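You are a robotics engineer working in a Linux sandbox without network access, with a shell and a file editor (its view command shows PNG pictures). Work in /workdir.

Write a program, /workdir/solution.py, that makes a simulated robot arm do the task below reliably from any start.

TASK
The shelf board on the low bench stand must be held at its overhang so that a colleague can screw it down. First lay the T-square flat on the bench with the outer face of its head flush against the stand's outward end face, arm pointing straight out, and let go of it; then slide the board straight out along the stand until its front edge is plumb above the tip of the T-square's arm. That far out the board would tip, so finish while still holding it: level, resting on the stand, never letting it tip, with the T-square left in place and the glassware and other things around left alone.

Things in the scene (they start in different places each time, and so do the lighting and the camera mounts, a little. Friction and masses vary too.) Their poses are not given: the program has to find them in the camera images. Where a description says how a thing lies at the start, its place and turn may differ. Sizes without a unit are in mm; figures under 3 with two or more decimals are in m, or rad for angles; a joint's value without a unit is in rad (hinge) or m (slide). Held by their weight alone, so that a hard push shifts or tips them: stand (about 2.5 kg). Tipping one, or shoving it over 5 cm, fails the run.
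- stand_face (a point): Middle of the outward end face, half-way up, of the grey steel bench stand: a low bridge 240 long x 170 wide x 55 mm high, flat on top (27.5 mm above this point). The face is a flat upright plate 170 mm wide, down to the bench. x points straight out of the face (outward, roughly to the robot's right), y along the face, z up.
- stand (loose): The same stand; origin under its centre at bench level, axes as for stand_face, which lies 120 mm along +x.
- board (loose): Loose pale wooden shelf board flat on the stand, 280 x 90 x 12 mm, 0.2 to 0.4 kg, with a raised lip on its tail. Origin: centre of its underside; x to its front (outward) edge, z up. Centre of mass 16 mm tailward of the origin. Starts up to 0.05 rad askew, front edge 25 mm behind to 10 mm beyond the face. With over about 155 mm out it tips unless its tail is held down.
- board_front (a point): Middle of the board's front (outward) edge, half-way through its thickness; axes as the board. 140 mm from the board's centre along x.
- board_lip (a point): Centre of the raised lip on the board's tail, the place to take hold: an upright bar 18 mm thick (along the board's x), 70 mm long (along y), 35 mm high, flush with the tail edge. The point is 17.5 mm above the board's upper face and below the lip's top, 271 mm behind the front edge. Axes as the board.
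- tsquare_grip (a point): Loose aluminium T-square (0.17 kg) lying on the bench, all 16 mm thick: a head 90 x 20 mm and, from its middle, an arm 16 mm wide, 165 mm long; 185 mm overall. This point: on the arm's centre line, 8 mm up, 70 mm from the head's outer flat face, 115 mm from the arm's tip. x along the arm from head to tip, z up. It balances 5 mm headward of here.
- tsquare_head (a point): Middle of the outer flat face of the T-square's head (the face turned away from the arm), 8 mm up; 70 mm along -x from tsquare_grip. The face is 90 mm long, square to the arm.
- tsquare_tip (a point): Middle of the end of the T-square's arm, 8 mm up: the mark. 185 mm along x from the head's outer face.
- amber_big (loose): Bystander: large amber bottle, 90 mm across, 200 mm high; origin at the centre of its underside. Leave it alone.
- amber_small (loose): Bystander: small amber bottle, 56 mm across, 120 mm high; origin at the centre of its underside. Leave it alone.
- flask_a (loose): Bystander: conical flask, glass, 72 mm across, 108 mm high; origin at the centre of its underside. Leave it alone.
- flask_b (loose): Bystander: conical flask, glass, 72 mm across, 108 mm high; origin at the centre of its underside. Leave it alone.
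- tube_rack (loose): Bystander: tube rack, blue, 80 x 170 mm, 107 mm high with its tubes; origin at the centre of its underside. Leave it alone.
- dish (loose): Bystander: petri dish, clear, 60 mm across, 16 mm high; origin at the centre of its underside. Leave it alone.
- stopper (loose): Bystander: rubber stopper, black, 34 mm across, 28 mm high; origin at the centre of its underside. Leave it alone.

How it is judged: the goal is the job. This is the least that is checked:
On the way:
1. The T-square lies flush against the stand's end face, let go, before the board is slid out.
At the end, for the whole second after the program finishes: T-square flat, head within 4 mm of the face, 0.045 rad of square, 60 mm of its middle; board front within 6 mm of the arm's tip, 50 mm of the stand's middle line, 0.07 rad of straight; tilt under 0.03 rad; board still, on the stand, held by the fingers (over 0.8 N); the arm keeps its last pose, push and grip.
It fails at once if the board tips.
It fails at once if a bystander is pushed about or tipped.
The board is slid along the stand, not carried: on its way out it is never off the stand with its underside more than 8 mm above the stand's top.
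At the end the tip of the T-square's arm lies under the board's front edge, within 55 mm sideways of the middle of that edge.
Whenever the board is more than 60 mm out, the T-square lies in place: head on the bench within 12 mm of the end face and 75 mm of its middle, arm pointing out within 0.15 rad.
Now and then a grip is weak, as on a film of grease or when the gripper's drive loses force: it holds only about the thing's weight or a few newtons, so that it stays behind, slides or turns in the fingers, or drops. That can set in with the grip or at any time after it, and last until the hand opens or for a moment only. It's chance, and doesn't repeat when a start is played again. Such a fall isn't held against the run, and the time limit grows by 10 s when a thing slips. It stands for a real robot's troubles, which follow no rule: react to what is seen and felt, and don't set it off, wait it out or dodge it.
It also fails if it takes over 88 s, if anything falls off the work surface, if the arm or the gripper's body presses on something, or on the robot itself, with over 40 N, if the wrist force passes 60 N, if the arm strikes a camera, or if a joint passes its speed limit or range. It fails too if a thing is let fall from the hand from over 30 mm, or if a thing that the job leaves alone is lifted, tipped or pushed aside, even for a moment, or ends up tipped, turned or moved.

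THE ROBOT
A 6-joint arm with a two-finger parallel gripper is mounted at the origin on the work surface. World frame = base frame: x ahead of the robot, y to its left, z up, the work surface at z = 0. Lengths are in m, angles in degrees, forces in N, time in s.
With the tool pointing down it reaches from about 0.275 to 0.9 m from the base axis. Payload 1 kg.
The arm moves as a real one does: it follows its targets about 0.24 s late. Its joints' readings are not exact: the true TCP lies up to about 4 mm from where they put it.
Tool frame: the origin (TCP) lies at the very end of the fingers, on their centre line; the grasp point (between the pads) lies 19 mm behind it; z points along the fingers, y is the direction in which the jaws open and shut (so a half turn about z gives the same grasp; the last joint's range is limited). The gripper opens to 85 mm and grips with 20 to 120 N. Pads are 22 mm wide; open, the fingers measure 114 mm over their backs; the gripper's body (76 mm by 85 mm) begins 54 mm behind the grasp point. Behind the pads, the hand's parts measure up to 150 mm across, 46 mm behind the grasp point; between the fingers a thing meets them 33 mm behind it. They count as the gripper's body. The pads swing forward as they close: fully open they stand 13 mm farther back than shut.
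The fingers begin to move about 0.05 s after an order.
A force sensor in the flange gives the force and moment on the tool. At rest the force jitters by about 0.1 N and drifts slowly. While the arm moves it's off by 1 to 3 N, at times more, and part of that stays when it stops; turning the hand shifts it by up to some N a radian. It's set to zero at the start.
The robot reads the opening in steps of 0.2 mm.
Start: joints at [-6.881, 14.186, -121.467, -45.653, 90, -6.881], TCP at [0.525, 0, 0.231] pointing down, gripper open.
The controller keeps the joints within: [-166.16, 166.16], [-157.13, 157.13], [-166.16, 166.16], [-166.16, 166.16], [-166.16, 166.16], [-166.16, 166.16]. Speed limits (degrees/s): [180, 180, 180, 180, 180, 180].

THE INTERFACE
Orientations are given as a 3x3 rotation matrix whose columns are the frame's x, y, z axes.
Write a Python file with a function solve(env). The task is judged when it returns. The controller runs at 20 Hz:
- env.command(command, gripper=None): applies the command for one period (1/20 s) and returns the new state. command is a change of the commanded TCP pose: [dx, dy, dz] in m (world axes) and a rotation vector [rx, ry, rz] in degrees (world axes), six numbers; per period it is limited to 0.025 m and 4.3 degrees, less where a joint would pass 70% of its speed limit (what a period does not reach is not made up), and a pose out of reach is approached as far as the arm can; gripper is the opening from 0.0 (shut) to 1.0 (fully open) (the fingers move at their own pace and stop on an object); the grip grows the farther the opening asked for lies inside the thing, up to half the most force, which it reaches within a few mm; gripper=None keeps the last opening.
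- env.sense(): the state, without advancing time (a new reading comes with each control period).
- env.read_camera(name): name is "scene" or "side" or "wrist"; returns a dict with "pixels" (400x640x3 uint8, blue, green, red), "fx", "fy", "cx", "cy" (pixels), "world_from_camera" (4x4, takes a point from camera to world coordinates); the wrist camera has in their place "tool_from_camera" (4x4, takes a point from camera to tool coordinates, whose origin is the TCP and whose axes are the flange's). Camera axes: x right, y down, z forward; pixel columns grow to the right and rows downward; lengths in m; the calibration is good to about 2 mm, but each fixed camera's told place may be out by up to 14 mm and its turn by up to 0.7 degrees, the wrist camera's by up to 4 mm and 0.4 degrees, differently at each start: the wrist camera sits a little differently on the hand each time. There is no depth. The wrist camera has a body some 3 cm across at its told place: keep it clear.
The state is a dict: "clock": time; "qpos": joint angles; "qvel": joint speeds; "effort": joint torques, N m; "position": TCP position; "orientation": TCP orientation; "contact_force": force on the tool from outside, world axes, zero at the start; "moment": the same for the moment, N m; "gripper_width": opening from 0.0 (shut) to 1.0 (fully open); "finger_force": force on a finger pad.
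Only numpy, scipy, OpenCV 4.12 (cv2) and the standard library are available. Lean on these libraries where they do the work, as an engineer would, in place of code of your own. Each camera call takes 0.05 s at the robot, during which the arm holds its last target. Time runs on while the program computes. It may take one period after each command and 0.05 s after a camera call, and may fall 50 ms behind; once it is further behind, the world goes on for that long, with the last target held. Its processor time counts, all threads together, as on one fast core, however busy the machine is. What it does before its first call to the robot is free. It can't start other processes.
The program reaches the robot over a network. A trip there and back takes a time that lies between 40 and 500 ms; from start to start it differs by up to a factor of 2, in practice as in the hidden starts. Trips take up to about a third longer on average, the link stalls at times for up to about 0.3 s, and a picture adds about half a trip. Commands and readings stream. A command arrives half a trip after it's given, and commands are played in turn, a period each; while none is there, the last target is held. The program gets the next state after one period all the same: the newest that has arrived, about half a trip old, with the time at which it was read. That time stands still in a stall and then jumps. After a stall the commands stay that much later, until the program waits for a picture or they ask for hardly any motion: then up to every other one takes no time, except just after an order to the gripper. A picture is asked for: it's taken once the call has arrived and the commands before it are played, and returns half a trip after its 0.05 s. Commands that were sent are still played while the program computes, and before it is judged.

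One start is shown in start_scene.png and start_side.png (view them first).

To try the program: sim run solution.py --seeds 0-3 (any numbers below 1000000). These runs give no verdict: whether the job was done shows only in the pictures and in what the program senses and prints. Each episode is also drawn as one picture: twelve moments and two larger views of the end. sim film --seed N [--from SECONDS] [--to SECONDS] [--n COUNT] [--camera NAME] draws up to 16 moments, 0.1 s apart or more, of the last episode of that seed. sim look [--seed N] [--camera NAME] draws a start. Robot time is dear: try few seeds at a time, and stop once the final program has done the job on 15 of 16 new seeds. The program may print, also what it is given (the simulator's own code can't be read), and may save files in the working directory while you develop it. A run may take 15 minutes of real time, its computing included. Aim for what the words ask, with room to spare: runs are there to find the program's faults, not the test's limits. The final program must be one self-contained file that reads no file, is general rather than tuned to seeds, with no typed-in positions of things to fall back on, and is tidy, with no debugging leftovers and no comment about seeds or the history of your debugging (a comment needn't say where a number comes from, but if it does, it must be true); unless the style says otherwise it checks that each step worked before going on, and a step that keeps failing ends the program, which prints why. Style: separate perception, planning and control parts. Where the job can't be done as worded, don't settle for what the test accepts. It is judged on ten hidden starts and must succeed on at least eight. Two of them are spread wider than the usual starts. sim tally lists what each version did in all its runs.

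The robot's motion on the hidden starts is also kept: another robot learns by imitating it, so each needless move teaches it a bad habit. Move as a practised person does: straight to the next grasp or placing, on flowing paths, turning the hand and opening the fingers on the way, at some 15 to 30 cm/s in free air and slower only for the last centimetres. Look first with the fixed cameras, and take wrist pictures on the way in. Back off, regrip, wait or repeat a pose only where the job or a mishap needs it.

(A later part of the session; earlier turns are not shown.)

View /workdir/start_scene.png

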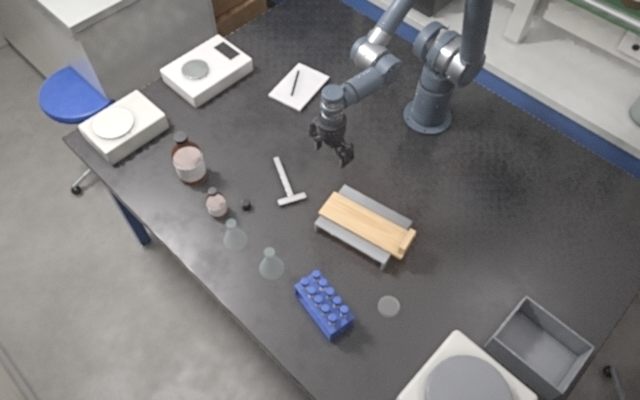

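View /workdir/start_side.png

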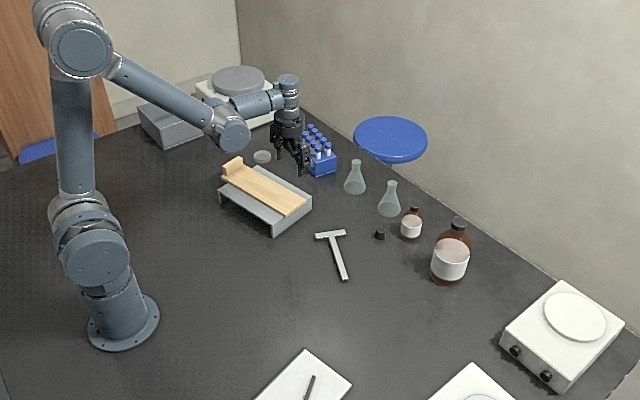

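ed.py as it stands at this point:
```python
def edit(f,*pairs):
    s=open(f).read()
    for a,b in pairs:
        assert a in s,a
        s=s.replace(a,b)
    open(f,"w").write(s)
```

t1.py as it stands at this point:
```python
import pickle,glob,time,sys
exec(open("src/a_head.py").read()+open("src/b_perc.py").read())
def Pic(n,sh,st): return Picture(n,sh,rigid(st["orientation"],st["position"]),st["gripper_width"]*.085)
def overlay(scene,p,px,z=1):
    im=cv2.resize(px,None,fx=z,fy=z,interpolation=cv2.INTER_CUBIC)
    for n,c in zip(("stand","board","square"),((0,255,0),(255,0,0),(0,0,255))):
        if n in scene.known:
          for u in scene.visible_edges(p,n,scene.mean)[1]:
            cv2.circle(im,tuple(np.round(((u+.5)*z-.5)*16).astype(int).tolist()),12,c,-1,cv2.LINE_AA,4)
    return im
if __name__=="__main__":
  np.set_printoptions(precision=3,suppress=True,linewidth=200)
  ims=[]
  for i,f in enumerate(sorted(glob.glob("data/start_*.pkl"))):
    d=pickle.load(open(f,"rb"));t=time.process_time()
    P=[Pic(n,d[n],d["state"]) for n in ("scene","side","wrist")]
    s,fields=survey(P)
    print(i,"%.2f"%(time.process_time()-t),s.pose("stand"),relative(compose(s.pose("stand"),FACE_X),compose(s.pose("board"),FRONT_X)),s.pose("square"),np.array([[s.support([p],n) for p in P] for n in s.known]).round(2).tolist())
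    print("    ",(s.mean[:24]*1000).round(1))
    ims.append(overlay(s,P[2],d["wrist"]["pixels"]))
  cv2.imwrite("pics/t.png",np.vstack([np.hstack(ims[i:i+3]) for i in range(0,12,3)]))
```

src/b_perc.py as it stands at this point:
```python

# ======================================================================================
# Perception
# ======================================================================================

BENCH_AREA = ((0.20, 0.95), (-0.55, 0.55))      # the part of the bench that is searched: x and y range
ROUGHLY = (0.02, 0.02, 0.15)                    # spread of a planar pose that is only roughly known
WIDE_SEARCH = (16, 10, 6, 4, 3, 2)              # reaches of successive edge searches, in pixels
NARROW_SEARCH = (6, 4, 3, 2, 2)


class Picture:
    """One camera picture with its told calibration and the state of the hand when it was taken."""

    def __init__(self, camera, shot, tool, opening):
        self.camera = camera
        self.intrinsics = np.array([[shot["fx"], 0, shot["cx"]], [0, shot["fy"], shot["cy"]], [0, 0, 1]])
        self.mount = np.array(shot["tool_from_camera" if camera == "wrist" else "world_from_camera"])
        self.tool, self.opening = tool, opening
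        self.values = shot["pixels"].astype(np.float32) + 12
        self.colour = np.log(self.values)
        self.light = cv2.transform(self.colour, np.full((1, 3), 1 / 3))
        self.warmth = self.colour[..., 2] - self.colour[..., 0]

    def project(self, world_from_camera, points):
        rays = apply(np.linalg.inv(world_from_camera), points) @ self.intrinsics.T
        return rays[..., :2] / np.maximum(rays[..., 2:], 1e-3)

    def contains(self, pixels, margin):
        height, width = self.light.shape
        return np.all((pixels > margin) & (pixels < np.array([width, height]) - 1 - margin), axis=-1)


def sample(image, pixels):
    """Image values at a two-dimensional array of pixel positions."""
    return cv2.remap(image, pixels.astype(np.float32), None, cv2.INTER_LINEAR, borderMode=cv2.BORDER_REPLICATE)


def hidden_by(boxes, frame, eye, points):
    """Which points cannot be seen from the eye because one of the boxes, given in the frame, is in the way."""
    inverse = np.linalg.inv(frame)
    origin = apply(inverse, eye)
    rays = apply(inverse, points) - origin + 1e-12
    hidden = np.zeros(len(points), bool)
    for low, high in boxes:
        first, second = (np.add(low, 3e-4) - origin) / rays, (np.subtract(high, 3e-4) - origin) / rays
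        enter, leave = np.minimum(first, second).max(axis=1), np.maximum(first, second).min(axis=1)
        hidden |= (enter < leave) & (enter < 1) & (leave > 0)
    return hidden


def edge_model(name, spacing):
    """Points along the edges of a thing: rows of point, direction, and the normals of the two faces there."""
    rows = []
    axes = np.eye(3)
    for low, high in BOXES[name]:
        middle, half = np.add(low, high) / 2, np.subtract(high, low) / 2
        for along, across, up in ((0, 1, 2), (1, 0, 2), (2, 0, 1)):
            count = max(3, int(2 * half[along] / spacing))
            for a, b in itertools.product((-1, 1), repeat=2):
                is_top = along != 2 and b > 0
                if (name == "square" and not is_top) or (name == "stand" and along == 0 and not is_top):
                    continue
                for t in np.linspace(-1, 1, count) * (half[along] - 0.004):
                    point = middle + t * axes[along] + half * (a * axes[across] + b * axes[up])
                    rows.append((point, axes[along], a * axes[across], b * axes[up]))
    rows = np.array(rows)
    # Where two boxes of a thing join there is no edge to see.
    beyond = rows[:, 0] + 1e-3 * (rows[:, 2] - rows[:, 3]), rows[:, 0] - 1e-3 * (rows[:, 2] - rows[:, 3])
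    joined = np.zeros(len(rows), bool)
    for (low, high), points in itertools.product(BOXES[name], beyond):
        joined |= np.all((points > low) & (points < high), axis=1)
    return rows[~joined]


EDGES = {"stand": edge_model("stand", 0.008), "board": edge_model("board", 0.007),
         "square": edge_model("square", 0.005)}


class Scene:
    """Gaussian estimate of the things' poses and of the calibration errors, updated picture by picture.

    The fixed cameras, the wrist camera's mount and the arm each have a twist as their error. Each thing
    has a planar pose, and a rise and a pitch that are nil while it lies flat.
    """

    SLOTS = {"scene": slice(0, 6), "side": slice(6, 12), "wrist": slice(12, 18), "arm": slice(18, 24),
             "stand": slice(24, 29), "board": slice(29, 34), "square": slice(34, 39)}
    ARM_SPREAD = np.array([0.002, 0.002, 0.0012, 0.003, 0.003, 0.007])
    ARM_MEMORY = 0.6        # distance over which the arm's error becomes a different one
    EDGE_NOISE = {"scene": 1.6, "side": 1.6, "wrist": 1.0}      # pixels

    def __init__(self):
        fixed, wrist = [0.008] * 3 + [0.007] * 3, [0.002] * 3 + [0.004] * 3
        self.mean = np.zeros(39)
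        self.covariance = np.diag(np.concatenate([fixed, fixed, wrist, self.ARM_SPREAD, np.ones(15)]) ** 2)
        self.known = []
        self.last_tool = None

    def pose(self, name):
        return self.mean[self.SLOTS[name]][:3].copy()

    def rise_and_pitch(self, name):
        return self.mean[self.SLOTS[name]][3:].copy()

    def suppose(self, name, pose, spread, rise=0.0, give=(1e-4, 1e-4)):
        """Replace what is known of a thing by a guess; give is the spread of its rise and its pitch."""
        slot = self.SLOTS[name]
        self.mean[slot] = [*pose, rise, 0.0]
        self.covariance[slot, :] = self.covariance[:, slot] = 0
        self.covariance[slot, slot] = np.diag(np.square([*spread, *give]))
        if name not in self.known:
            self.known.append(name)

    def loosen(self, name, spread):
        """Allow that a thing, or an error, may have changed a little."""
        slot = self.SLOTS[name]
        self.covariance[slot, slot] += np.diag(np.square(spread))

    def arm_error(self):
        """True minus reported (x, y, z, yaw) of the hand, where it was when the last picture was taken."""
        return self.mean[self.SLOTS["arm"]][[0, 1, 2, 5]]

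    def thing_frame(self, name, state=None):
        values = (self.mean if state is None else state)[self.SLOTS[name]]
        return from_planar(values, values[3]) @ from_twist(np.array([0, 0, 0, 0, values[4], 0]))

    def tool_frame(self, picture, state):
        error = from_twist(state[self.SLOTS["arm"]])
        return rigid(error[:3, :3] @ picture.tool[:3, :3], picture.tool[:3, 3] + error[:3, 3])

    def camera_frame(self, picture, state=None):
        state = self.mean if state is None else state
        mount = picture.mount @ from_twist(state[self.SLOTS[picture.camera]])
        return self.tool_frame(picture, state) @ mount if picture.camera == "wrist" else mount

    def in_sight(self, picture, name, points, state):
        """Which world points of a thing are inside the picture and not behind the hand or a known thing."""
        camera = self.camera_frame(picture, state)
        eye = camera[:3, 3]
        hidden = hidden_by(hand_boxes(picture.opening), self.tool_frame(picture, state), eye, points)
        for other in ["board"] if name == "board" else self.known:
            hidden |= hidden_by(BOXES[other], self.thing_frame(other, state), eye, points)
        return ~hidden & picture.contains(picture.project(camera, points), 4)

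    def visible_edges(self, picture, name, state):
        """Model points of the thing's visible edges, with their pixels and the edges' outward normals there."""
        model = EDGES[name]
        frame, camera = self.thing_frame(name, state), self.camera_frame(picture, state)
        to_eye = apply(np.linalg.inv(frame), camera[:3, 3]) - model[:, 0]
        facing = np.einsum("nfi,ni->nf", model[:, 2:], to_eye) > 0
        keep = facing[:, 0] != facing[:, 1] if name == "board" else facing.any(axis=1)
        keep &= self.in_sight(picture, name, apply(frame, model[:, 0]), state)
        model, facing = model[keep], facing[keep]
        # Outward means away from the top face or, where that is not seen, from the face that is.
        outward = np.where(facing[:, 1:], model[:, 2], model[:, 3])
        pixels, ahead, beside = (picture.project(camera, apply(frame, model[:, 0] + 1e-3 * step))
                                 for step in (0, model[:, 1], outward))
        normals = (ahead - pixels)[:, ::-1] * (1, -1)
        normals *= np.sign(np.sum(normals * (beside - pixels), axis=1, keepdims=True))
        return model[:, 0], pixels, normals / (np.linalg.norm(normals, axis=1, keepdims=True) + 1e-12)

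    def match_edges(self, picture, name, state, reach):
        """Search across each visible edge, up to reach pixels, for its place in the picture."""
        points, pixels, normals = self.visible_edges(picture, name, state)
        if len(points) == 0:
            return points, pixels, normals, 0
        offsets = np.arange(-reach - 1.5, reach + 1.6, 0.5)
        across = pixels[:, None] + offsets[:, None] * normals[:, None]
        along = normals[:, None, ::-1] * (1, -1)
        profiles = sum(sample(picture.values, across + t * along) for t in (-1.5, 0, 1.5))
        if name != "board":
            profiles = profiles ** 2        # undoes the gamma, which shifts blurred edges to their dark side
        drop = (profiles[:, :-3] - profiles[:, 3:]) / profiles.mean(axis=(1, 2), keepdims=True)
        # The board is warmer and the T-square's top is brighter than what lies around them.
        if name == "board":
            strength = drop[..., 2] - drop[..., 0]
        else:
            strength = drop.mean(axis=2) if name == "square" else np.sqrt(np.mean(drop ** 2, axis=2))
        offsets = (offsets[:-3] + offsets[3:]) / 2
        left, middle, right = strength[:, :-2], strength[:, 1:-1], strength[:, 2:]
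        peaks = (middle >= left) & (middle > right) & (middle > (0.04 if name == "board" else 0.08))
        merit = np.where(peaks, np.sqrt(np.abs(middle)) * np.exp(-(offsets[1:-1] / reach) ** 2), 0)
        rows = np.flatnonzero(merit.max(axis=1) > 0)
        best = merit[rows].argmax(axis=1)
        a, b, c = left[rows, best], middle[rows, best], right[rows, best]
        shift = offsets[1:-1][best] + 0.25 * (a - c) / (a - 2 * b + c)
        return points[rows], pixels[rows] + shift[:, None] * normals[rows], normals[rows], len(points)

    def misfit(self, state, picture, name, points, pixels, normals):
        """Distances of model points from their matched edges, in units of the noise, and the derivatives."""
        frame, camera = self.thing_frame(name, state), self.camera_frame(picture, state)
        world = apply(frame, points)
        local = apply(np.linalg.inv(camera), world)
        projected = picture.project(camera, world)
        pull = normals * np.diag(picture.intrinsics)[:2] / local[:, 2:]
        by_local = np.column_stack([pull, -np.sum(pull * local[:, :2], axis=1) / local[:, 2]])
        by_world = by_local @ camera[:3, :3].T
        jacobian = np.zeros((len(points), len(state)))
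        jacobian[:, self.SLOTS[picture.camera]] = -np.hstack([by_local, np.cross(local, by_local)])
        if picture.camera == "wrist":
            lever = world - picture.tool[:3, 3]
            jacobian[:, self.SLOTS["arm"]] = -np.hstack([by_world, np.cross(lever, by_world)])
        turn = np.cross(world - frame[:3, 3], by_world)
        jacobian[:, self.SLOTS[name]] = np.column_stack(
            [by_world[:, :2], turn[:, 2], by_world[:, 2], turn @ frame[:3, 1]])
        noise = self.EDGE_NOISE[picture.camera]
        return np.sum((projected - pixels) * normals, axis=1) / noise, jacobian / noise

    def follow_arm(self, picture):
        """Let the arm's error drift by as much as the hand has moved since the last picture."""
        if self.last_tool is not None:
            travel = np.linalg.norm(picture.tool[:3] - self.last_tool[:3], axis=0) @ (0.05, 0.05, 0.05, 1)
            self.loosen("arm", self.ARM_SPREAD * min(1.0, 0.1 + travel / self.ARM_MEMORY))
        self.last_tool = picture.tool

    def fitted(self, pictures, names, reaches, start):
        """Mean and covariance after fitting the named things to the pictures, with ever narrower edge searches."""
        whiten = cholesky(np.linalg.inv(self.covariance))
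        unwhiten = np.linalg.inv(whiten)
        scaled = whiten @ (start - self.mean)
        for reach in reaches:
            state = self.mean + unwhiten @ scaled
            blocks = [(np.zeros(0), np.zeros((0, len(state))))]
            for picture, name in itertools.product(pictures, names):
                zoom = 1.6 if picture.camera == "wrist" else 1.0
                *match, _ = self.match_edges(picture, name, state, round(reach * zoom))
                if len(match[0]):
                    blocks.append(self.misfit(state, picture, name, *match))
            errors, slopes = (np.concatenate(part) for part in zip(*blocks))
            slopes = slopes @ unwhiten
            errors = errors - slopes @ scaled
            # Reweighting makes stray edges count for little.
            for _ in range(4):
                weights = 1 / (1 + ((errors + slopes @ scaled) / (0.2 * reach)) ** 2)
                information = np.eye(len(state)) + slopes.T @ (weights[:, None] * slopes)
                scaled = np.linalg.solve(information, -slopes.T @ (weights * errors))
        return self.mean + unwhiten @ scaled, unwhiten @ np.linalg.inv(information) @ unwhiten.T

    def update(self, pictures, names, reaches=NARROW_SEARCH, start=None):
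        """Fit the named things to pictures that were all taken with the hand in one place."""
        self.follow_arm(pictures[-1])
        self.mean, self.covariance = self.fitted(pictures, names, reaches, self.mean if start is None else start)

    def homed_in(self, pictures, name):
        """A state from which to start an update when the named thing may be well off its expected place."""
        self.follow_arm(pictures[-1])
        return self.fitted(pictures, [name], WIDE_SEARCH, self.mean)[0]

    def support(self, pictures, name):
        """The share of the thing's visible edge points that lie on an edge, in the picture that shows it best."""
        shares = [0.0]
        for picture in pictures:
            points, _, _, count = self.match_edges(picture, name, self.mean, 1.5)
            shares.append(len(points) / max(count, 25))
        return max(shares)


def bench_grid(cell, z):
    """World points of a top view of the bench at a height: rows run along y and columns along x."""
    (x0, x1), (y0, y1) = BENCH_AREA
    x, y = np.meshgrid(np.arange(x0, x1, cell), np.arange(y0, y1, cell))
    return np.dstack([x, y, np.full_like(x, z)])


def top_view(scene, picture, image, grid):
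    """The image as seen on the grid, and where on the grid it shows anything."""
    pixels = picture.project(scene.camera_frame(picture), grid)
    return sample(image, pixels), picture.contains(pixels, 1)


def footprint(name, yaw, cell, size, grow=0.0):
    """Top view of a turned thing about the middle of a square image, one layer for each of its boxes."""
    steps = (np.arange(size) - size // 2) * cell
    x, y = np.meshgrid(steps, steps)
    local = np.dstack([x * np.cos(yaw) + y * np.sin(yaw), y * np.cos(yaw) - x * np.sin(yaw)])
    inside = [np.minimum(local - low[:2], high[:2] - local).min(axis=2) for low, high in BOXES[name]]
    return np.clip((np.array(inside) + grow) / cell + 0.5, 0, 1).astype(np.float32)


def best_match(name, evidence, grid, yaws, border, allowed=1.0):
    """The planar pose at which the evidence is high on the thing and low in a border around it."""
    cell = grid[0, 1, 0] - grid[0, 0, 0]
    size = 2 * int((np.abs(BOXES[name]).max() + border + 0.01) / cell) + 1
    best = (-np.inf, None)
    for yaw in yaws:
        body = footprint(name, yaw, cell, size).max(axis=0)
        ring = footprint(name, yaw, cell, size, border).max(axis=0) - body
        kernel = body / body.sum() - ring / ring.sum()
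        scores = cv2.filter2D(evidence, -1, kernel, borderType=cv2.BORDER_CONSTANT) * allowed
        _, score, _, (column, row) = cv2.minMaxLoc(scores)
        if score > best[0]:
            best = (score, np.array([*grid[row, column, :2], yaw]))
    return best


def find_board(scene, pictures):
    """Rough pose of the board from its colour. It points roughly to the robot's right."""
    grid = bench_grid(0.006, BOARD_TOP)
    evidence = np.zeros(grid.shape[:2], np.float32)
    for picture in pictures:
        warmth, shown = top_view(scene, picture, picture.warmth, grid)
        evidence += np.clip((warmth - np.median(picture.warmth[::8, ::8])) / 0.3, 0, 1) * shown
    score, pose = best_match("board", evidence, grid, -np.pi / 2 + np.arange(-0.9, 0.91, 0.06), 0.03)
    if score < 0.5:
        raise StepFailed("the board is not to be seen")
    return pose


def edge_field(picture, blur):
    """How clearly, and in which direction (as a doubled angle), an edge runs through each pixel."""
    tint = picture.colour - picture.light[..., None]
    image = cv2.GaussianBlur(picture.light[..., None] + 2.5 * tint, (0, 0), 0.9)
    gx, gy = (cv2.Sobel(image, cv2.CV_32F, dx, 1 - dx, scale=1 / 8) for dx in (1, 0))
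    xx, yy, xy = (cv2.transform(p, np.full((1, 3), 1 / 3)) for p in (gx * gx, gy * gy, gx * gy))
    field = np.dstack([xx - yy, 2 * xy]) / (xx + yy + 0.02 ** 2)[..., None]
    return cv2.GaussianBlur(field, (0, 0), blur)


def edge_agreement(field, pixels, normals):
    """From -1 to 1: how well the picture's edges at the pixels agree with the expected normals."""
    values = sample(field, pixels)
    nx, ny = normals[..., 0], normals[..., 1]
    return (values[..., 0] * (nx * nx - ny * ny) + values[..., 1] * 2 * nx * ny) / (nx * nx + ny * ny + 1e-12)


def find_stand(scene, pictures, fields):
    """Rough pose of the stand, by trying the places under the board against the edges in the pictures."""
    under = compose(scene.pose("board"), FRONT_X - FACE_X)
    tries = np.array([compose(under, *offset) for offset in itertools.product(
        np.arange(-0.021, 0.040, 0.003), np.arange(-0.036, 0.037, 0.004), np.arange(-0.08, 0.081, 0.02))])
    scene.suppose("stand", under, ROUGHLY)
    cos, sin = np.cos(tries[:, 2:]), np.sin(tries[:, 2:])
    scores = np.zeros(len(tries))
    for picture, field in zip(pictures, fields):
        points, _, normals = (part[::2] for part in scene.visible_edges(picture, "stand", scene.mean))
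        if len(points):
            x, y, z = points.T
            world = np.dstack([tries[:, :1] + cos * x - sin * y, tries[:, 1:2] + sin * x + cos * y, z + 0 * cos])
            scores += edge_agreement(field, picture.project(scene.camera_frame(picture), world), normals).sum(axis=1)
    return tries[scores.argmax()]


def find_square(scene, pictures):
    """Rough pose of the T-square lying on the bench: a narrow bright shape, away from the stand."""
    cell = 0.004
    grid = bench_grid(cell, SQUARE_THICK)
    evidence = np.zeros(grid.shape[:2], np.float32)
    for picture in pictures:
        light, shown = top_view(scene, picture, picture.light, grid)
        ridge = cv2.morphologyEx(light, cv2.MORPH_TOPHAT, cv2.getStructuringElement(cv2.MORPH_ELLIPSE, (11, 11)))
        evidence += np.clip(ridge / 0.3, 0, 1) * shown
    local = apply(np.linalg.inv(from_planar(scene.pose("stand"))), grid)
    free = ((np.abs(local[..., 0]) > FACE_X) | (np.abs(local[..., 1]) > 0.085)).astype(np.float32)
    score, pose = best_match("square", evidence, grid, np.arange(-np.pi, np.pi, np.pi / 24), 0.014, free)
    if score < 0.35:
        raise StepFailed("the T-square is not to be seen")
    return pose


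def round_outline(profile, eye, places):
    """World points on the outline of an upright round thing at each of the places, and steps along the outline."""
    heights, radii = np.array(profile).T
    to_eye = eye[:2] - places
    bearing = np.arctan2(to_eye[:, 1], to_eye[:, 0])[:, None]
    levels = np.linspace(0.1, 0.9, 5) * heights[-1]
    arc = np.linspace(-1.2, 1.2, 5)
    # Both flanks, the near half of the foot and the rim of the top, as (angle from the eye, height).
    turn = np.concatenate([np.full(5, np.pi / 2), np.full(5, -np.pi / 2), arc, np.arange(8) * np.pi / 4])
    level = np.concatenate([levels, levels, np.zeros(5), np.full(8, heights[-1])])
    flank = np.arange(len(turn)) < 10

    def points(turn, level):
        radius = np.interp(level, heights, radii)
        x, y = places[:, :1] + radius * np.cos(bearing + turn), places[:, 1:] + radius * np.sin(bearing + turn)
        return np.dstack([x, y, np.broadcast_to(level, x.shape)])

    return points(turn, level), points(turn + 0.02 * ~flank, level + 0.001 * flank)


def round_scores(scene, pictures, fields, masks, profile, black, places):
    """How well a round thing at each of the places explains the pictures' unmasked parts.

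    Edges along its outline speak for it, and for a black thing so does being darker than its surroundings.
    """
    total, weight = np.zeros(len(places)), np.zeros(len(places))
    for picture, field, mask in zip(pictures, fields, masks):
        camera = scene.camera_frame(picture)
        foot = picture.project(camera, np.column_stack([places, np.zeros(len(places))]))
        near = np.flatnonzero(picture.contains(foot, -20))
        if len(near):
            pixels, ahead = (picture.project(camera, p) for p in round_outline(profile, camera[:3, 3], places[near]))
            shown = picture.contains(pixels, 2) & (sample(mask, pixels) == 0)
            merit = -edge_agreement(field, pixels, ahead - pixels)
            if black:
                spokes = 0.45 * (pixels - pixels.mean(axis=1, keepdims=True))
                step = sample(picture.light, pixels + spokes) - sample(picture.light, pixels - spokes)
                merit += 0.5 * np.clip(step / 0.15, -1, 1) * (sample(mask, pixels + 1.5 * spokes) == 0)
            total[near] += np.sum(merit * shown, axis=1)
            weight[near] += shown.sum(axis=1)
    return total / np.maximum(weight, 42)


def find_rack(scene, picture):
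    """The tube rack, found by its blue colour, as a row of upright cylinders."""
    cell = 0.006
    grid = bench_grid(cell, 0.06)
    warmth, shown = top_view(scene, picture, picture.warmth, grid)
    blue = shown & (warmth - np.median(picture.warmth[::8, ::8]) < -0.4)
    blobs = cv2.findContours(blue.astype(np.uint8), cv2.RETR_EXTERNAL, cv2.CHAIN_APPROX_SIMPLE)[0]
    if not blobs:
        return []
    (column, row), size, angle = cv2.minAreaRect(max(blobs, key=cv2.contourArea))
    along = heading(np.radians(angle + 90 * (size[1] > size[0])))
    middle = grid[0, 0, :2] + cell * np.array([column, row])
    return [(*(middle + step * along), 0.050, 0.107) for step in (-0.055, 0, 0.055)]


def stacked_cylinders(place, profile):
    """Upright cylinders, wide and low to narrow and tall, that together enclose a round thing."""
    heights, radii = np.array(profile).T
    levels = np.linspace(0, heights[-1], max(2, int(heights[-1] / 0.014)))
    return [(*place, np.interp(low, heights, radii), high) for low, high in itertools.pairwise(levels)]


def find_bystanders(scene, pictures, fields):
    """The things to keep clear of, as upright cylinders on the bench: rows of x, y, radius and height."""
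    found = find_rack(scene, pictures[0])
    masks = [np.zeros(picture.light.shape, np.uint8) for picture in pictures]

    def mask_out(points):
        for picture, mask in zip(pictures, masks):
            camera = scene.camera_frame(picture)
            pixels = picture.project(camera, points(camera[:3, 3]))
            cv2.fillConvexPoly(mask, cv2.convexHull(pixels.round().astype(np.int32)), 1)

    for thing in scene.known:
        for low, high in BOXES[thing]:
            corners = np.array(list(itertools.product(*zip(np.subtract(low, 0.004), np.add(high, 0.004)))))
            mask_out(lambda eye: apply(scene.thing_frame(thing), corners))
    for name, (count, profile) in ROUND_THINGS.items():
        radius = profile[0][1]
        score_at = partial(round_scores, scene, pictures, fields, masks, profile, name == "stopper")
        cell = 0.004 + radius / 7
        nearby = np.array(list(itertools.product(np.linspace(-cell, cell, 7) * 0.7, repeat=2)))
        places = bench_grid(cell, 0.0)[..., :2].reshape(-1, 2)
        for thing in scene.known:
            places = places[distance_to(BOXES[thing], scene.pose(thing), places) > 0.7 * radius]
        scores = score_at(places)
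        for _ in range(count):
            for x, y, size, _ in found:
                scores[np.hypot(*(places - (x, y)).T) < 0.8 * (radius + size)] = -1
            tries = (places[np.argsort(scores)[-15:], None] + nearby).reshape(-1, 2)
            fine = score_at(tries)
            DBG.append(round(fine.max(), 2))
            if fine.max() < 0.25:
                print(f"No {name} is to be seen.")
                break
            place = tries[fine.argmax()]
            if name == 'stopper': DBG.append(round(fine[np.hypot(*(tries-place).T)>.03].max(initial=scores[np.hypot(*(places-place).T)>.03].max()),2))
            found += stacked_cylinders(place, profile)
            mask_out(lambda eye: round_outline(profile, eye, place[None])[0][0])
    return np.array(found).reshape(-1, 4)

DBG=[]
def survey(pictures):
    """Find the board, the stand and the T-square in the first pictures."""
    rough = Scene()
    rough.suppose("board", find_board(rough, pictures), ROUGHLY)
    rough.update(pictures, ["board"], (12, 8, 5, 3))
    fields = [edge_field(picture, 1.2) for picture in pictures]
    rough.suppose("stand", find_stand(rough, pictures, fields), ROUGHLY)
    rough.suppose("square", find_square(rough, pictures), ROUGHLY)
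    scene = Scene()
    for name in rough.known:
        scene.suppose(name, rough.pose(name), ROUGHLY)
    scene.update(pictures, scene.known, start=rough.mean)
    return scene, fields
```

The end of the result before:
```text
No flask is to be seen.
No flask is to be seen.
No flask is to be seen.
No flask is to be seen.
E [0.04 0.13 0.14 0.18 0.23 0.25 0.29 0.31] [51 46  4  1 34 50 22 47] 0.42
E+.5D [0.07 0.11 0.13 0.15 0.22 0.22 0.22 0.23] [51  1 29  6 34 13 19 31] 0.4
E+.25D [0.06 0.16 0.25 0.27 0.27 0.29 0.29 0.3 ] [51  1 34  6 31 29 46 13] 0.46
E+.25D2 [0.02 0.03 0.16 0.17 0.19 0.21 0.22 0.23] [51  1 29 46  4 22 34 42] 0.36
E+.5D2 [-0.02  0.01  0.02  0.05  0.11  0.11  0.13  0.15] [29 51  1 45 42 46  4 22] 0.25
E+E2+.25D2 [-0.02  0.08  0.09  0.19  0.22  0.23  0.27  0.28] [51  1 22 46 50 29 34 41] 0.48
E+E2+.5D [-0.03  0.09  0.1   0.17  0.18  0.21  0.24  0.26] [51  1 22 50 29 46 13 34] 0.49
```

```bash
cd /workdir; python3 - <<'E'
from ed import edit
edit("src/b_perc.py",
("arc, np.arange(8) * np.pi / 4])","arc, np.pi + rim])"),("np.full(8, heights[-1])","np.full(len(rim), heights[-1])"),
("    # Both flanks, the near half of the foot and the rim of the top, as (angle from the eye, height).\n","    # Both flanks, the near half of the foot and the top's rim, as angles from the eye and heights.\n"),
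("    arc = np.linspace(-1.2, 1.2, 5)\n","    arc = np.linspace(-1.2, 1.2, 5)\n    rim = np.arange(8) * np.pi / 4 if radii[-1] > radii[0] * 0.6 else arc[::2]      # a neck shows only its far side\n"),
("np.maximum(weight, 42)","np.maximum(weight, 36 if black else 26)"),("merit += 0.5 *","merit += 0.25 *"),
("        for _ in range(count):\n","        needed = 0.25\n        for index in range(count + 1):\n"),
('''            if fine.max() < 0.25:
                print(f"No {name} is to be seen.")
                break
''','''            if fine.max() < needed:
                break
            if index == count - 1:
                needed = max(needed, 0.85 * fine.max())     # a close runner-up is kept clear of as well
'''),
("            if name == 'stopper': DBG.append(round(fine[np.hypot(*(tries-place).T)>.03].max(initial=scores[np.hypot(*(places-place).T)>.03].max()),2))\n",""))
E
OMP_NUM_THREADS=1 python3 t6.py | cut -c1-170
```

View /workdir/pics/t.png

```text
0 t 0.93 0.01 [0.97, 1.0, 1.0] [0.62, 0.25, 0.51, 0.34, 0.7, 0.64, 0.23, 0.64, 0.34, 0.62, 0.42] lines -0.036 -0.006 A -0.005 gaps 166 186 23 23 35 zmax 0.040 detour [0. 
1 t 0.92 0.01 [0.97, 1.0, 1.0] [0.62, 0.2, 0.51, 0.39, 0.7, 0.65, 0.26, 0.7, 0.32, 0.45, 0.36] lines 0.000 0.020 A -0.005 gaps 126 126 63 69 57 zmax 0.040 detour [0. 0. 0
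2 t 0.97 0.01 [0.9, 0.99, 1.0] [0.57, 0.21, 0.51, 0.42, 0.66, 0.63, 0.25, 0.6, 0.4, 0.67, 0.35] lines 0.000 0.000 A -0.005 gaps 121 106 101 173 128 zmax 0.040 detour [0. 
3 t 0.95 0.01 [0.97, 1.0, 1.0] [0.58, 0.21, 0.51, 0.33, 0.49, 0.5, 0.26, 0.58, 0.4, 0.61, 0.57] lines -0.038 -0.008 A -0.005 gaps 134 134 24 22 30 zmax 0.040 detour [-0. 
4 t 0.95 0.01 [0.89, 1.0, 1.0] [0.58, 0.25, 0.5, 0.38, 0.7, 0.69, 0.23, 0.53, 0.42, 0.61, 0.32] lines 0.000 -0.010 A -0.005 gaps 45 45 47 141 121 zmax 0.040 detour [0. 0.
5 t 0.94 0.01 [0.9, 0.97, 1.0] [0.6, 0.26, 0.45, 0.34, 0.66, 0.66, 0.27, 0.71, 0.39, 0.61, 0.46] lines 0.000 -0.010 A -0.005 gaps 106 106 82 140 131 zmax 0.040 detour [-0
6 t 0.93 0.01 [1.0, 1.0, 1.0] [0.58, 0.29, 0.54, 0.4, 0.71, 0.71, 0.25, 0.65, 0.34, 0.57, 0.34] lines -0.030 0.000 B 0.005 gaps 137 137 16 28 21 zmax 0.040 detour [0. 0. 
7 t 0.91 0.01 [0.89, 1.0, 1.0] [0.66, 0.29, 0.48, 0.36, 0.54, 0.45, 0.37, 0.72, 0.54, 0.65, 0.4] lines 0.000 0.018 A -0.005 gaps 124 122 63 182 136 zmax 0.040 detour [ 0.
8 t 0.89 0.01 [0.91, 0.99, 1.0] [0.51, 0.22, 0.45, 0.34, 0.51, 0.5, 0.34, 0.68, 0.53, 0.66, 0.39] lines 0.000 -0.006 A -0.005 gaps 140 140 88 100 118 zmax 0.040 detour [0
9 t 0.89 0.01 [1.0, 0.94, 1.0] [0.53, 0.28, 0.54, 0.36, 0.67, 0.64, 0.29, 0.72, 0.32, 0.59, 0.35] lines -0.010 0.020 A -0.005 gaps 80 75 22 26 75 zmax 0.040 detour [0. 0.
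10 t 0.90 0.01 [0.93, 0.97, 1.0] [0.63, 0.34, 0.56, 0.36, 0.67, 0.63, 0.25, 0.63, 0.39, 0.63, 0.32] lines 0.000 -0.012 A -0.005 gaps 124 118 85 166 155 zmax 0.040 detour 
11 t 0.88 0.01 [0.9, 0.98, 1.0] [0.64, 0.17, 0.49, 0.33, 0.66, 0.66, 0.32, 0.72, 0.37, 0.58, 0.41] lines 0.000 0.010 A -0.005 gaps 186 208 181 226 172 zmax 0.040 detour [
12 t 0.88 0.01 [0.98, 0.97, 1.0] [0.51, 0.21, 0.43, 0.42, 0.53, 0.29, 0.27, 0.73, 0.45, 0.6, 0.35] lines 0.000 -0.016 A -0.005 gaps 45 45 28 68 58 zmax 0.040 detour [0. 0
13 t 0.88 0.01 [0.98, 1.0, 1.0] [0.56, 0.25, 0.48, 0.36, 0.67, 0.61, 0.25, 0.6, 0.38, 0.61, 0.38] lines 0.000 0.010 A -0.005 gaps 74 74 30 112 104 zmax 0.040 detour [-0. 
14 t 0.89 0.03 [0.98, 0.98, 1.0] [0.54, 0.22, 0.49, 0.35, 0.58, 0.61, 0.3, 0.76, 0.33, 0.68, 0.3] lines 0.040 0.010 A -0.005 gaps 84 57 18 21 35 zmax 0.070 detour [0. 0. 
15 t 0.89 0.01 [0.9, 1.0, 1.0] [0.56, 0.21, 0.42, 0.4, 0.62, 0.34, 0.26, 0.37, 0.34, 0.65, 0.38] lines 0.000 -0.016 A -0.005 gaps 87 73 68 225 133 zmax 0.040 detour [-0. 
16 t 0.88 0.01 [0.95, 0.97, 1.0] [0.61, 0.26, 0.52, 0.36, 0.69, 0.68, 0.24, 0.63, 0.33, 0.67, 0.43] lines 0.000 0.010 A -0.005 gaps 174 177 140 123 92 zmax 0.040 detour [
17 t 0.91 0.01 [1.0, 1.0, 1.0] [0.58, 0.36, 0.57, 0.41, 0.74, 0.7, 0.25, 0.69, 0.32, 0.6, 0.4] lines 0.000 -0.014 A -0.005 gaps 71 71 30 128 134 zmax 0.040 detour [-0.  0
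18 t 0.90 0.01 [1.0, 0.98, 1.0] [0.57, 0.23, 0.38, 0.34, 0.4, 0.39, 0.33, 0.82, 0.48, 0.68, 0.34] lines 0.000 0.014 A -0.005 gaps 159 161 93 94 113 zmax 0.040 detour [0. 
19 t 0.91 0.01 [0.89, 0.98, 1.0] [0.57, 0.2, 0.44, 0.4, 0.6, 0.55, 0.26, 0.44, 0.41, 0.66, 0.37] lines 0.000 0.000 A -0.005 gaps 91 76 46 165 114 zmax 0.040 detour [-0. -
20 t 0.90 0.01 [0.9, 0.99, 1.0] [0.63, 0.21, 0.33, 0.3, 0.42, 0.25, 0.51, 0.45, 0.72, 0.35] lines 0.000 0.008 A -0.005 gaps 76 76 63 170 104 zmax 0.040 detour [-0.  0.  0
21 t 0.92 0.01 [1.0, 1.0, 1.0] [0.53, 0.33, 0.51, 0.32, 0.42, 0.41, 0.31, 0.6, 0.5, 0.73, 0.34] lines 0.000 -0.012 A -0.005 gaps 122 125 86 150 141 zmax 0.040 detour [-0.
22 t 0.88 0.01 [1.0, 0.99, 1.0] [0.58, 0.25, 0.51, 0.37, 0.69, 0.67, 0.26, 0.65, 0.32, 0.52, 0.38] lines -0.020 -0.032 A -0.005 gaps 114 105 29 30 28 zmax 0.040 detour [0
23 t 0.92 0.01 [1.0, 1.0, 1.0] [0.59, 0.24, 0.49, 0.45, 0.73, 0.28, 0.26, 0.67, 0.34, 0.36, 0.33] lines 0.000 -0.012 A -0.005 gaps 181 181 126 204 79 zmax 0.040 detour [0
24 t 0.92 0.01 [0.99, 1.0, 1.0] [0.58, 0.32, 0.46, 0.37, 0.6, 0.56, 0.31, 0.69, 0.42, 0.78, 0.47] lines 0.000 -0.012 A -0.005 gaps 84 28 32 222 210 zmax 0.040 detour [0. 
25 t 0.89 0.01 [0.98, 1.0, 1.0] [0.52, 0.22, 0.39, 0.36, 0.52, 0.46, 0.25, 0.49, 0.44, 0.68, 0.35] lines 0.000 -0.014 A -0.005 gaps 84 29 34 230 179 zmax 0.040 detour [-0
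26 t 0.88 0.01 [0.95, 1.0, 1.0] [0.58, 0.24, 0.37, 0.33, 0.43, 0.33, 0.27, 0.33, 0.32, 0.76, 0.4] lines -0.024 0.006 A -0.005 gaps 91 55 16 26 25 zmax 0.040 detour [-0.  
27 t 0.90 0.01 [0.97, 1.0, 1.0] [0.52, 0.29, 0.43, 0.38, 0.54, 0.48, 0.28, 0.51, 0.37, 0.68, 0.34] lines 0.000 -0.008 A -0.005 gaps 172 183 25 28 28 zmax 0.040 detour [0.
28 t 0.90 0.01 [0.9, 0.99, 1.0] [0.65, 0.3, 0.54, 0.35, 0.46, 0.42, 0.28, 0.74, 0.44, 0.62, 0.42] lines 0.000 -0.004 A -0.005 gaps 118 108 107 173 153 zmax 0.040 detour [
29 t 0.88 0.01 [0.97, 1.0, 1.0] [0.59, 0.24, 0.51, 0.38, 0.6, 0.44, 0.25, 0.59, 0.39, 0.55, 0.54] lines -0.038 -0.008 A -0.005 gaps 118 118 25 24 31 zmax 0.040 detour [0.
30 t 0.86 0.01 [0.97, 1.0, 1.0] [0.59, 0.21, 0.51, 0.42, 0.71, 0.69, 0.32, 0.76, 0.44, 0.67, 0.3] lines 0.000 0.016 A -0.005 gaps 135 136 91 83 73 zmax 0.040 detour [-0. 
31 t 0.83 0.01 [0.9, 1.0, 1.0] [0.64, 0.3, 0.45, 0.35, 0.56, 0.49, 0.26, 0.72, 0.46, 0.69, 0.44] lines 0.000 -0.016 A -0.005 gaps 95 84 17 42 105 zmax 0.070 detour [-0.  
32 t 0.85 0.01 [0.97, 1.0, 1.0] [0.59, 0.23, 0.44, 0.4, 0.54, 0.27, 0.27, 0.34, 0.33, 0.78, 0.54] lines 0.000 0.004 A -0.005 gaps 172 175 128 212 190 zmax 0.040 detour [0
33 t 0.84 0.01 [0.9, 0.99, 1.0] [0.62, 0.24, 0.56, 0.36, 0.63, 0.62, 0.25, 0.7, 0.33, 0.64, 0.43] lines 0.000 -0.012 A -0.005 gaps 144 129 99 177 170 zmax 0.040 detour [-
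34 t 0.84 0.01 [0.99, 0.99, 1.0] [0.58, 0.22, 0.46, 0.38, 0.68, 0.67, 0.32, 0.56, 0.37, 0.55, 0.35] lines 0.000 -0.010 A -0.005 gaps 148 148 107 114 97 zmax 0.040 detour 
35 t 0.84 0.01 [1.0, 1.0, 1.0] [0.61, 0.21, 0.44, 0.37, 0.65, 0.64, 0.26, 0.73, 0.33, 0.78, 0.35] lines 0.000 -0.026 B 0.005 gaps 48 35 34 78 68 zmax 0.040 detour [ 0. -0
36 t 0.83 0.01 [1.0, 1.0, 1.0] [0.55, 0.17, 0.45, 0.34, 0.56, 0.51, 0.31, 0.69, 0.41, 0.65, 0.33] lines -0.040 -0.020 A -0.005 gaps 83 28 16 13 46 zmax 0.040 detour [0. 0
37 t 0.85 0.01 [0.97, 1.0, 1.0] [0.55, 0.26, 0.49, 0.33, 0.5, 0.47, 0.25, 0.42, 0.41, 0.72, 0.39] lines 0.000 -0.006 A -0.005 gaps 119 113 59 60 48 zmax 0.040 detour [-0.
38 t 0.83 0.01 [0.94, 0.99, 1.0] [0.54, 0.29, 0.45, 0.38, 0.46, 0.3, 0.26, 0.37, 0.33, 0.62, 0.38] lines 0.000 0.008 A -0.005 gaps 110 92 101 157 143 zmax 0.040 detour [0
39 t 0.81 0.01 [0.9, 1.0, 1.0] [0.6, 0.29, 0.54, 0.38, 0.46, 0.47, 0.29, 0.7, 0.63, 0.73, 0.41] lines 0.000 0.008 A -0.005 gaps 89 89 77 198 159 zmax 0.040 detour [ 0. -0
40 t 0.81 0.01 [0.98, 1.0, 1.0] [0.59, 0.22, 0.46, 0.38, 0.62, 0.59, 0.27, 0.54, 0.34, 0.75, 0.36] lines 0.000 -0.010 A -0.005 gaps 37 37 29 34 98 zmax 0.040 detour [0. 0
41 t 0.81 0.01 [0.89, 0.97, 0.83] [0.57, 0.29, 0.5, 0.33, 0.5, 0.41, 0.31, 0.61, 0.46, 0.53, 0.41] lines -0.040 -0.010 A -0.005 gaps 185 192 16 15 28 zmax 0.040 detour [0
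42 t 0.83 0.01 [1.0, 1.0, 1.0] [0.58, 0.19, 0.56, 0.37, 0.64, 0.62, 0.27, 0.67, 0.33, 0.52, 0.33] lines 0.000 0.016 B 0.005 gaps 142 131 17 28 24 zmax 0.040 detour [0. 0.
43 t 0.82 0.01 [0.99, 1.0, 1.0] [0.6, 0.23, 0.45, 0.34, 0.63, 0.66, 0.32, 0.69, 0.34, 0.63, 0.33] lines 0.000 0.008 A -0.005 gaps 169 182 52 61 82 zmax 0.040 detour [0. 0
44 t 0.82 0.00 [0.93, 1.0, 1.0] [0.53, 0.18, 0.46, 0.38, 0.64, 0.61, 0.31, 0.75, 0.38, 0.65, 0.43] lines 0.000 0.006 A -0.005 gaps 102 93 52 157 149 zmax 0.040 detour [0.
45 t 0.80 0.01 [0.89, 1.0, 1.0] [0.55, 0.26, 0.43, 0.37, 0.53, 0.55, 0.38, 0.63, 0.46, 0.52, 0.38] lines 0.000 0.004 A -0.005 gaps 47 47 49 212 139 zmax 0.040 detour [ 0.
46 t 0.81 0.01 [0.97, 0.99, 1.0] [0.56, 0.19, 0.49, 0.4, 0.69, 0.67, 0.24, 0.61, 0.31, 0.47, 0.34] lines 0.000 -0.004 A -0.005 gaps 150 155 125 203 191 zmax 0.040 detour 
47 t 0.80 0.01 [0.97, 0.99, 1.0] [0.6, 0.21, 0.45, 0.37, 0.67, 0.67, 0.32, 0.73, 0.42, 0.59, 0.39] lines 0.000 0.018 A -0.005 gaps 62 62 56 230 209 zmax 0.040 detour [0. 
48 t 0.83 0.01 [0.97, 0.99, 1.0] [0.52, 0.24, 0.57, 0.4, 0.67, 0.62, 0.25, 0.61, 0.37, 0.7, 0.49] lines 0.000 -0.018 A -0.005 gaps 173 180 21 38 57 zmax 0.040 detour [0. 
49 t 0.80 0.00 [0.98, 0.98, 1.0] [0.57, 0.26, 0.47, 0.38, 0.64, 0.64, 0.31, 0.69, 0.38, 0.73, 0.32] lines 0.000 0.012 A -0.005 gaps 115 115 71 111 100 zmax 0.040 detour [
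50 t 0.80 0.01 [0.97, 0.99, 1.0] [0.62, 0.23, 0.51, 0.38, 0.69, 0.68, 0.26, 0.67, 0.4, 0.54, 0.37] lines 0.000 -0.004 A -0.005 gaps 203 203 97 93 81 zmax 0.040 detour [ 0
51 t 0.79 0.00 [0.97, 1.0, 1.0] [0.59, 0.23, 0.49, 0.35, 0.66, 0.66, 0.25, 0.65, 0.38, 0.44, 0.38] lines -0.044 -0.042 A -0.005 gaps 65 28 16 13 27 zmax 0.040 detour [0. 
52 t 0.80 0.00 [0.97, 0.99, 1.0] [0.56, 0.21, 0.47, 0.39, 0.48, 0.47, 0.28, 0.48, 0.46, 0.66, 0.53] lines 0.000 -0.002 A -0.005 gaps 80 80 42 101 91 zmax 0.040 detour [0.
53 t 0.78 0.01 [0.98, 1.0, 1.0] [0.56, 0.23, 0.47, 0.35, 0.67, 0.67, 0.23, 0.59, 0.4, 0.7, 0.35] lines 0.000 -0.004 A -0.005 gaps 61 61 59 136 92 zmax 0.040 detour [0. 0.
54 t 0.79 0.01 [0.98, 1.0, 1.0] [0.65, 0.19, 0.42, 0.4, 0.59, 0.32, 0.24, 0.38, 0.35, 0.69, 0.39] lines 0.000 -0.004 A -0.005 gaps 106 106 38 141 129 zmax 0.040 detour [ 
55 t 0.78 0.01 [0.99, 1.0, 1.0] [0.58, 0.25, 0.45, 0.38, 0.61, 0.64, 0.31, 0.68, 0.35, 0.61, 0.35] lines 0.000 -0.020 A -0.005 gaps 73 73 26 108 111 zmax 0.040 detour [0.
```

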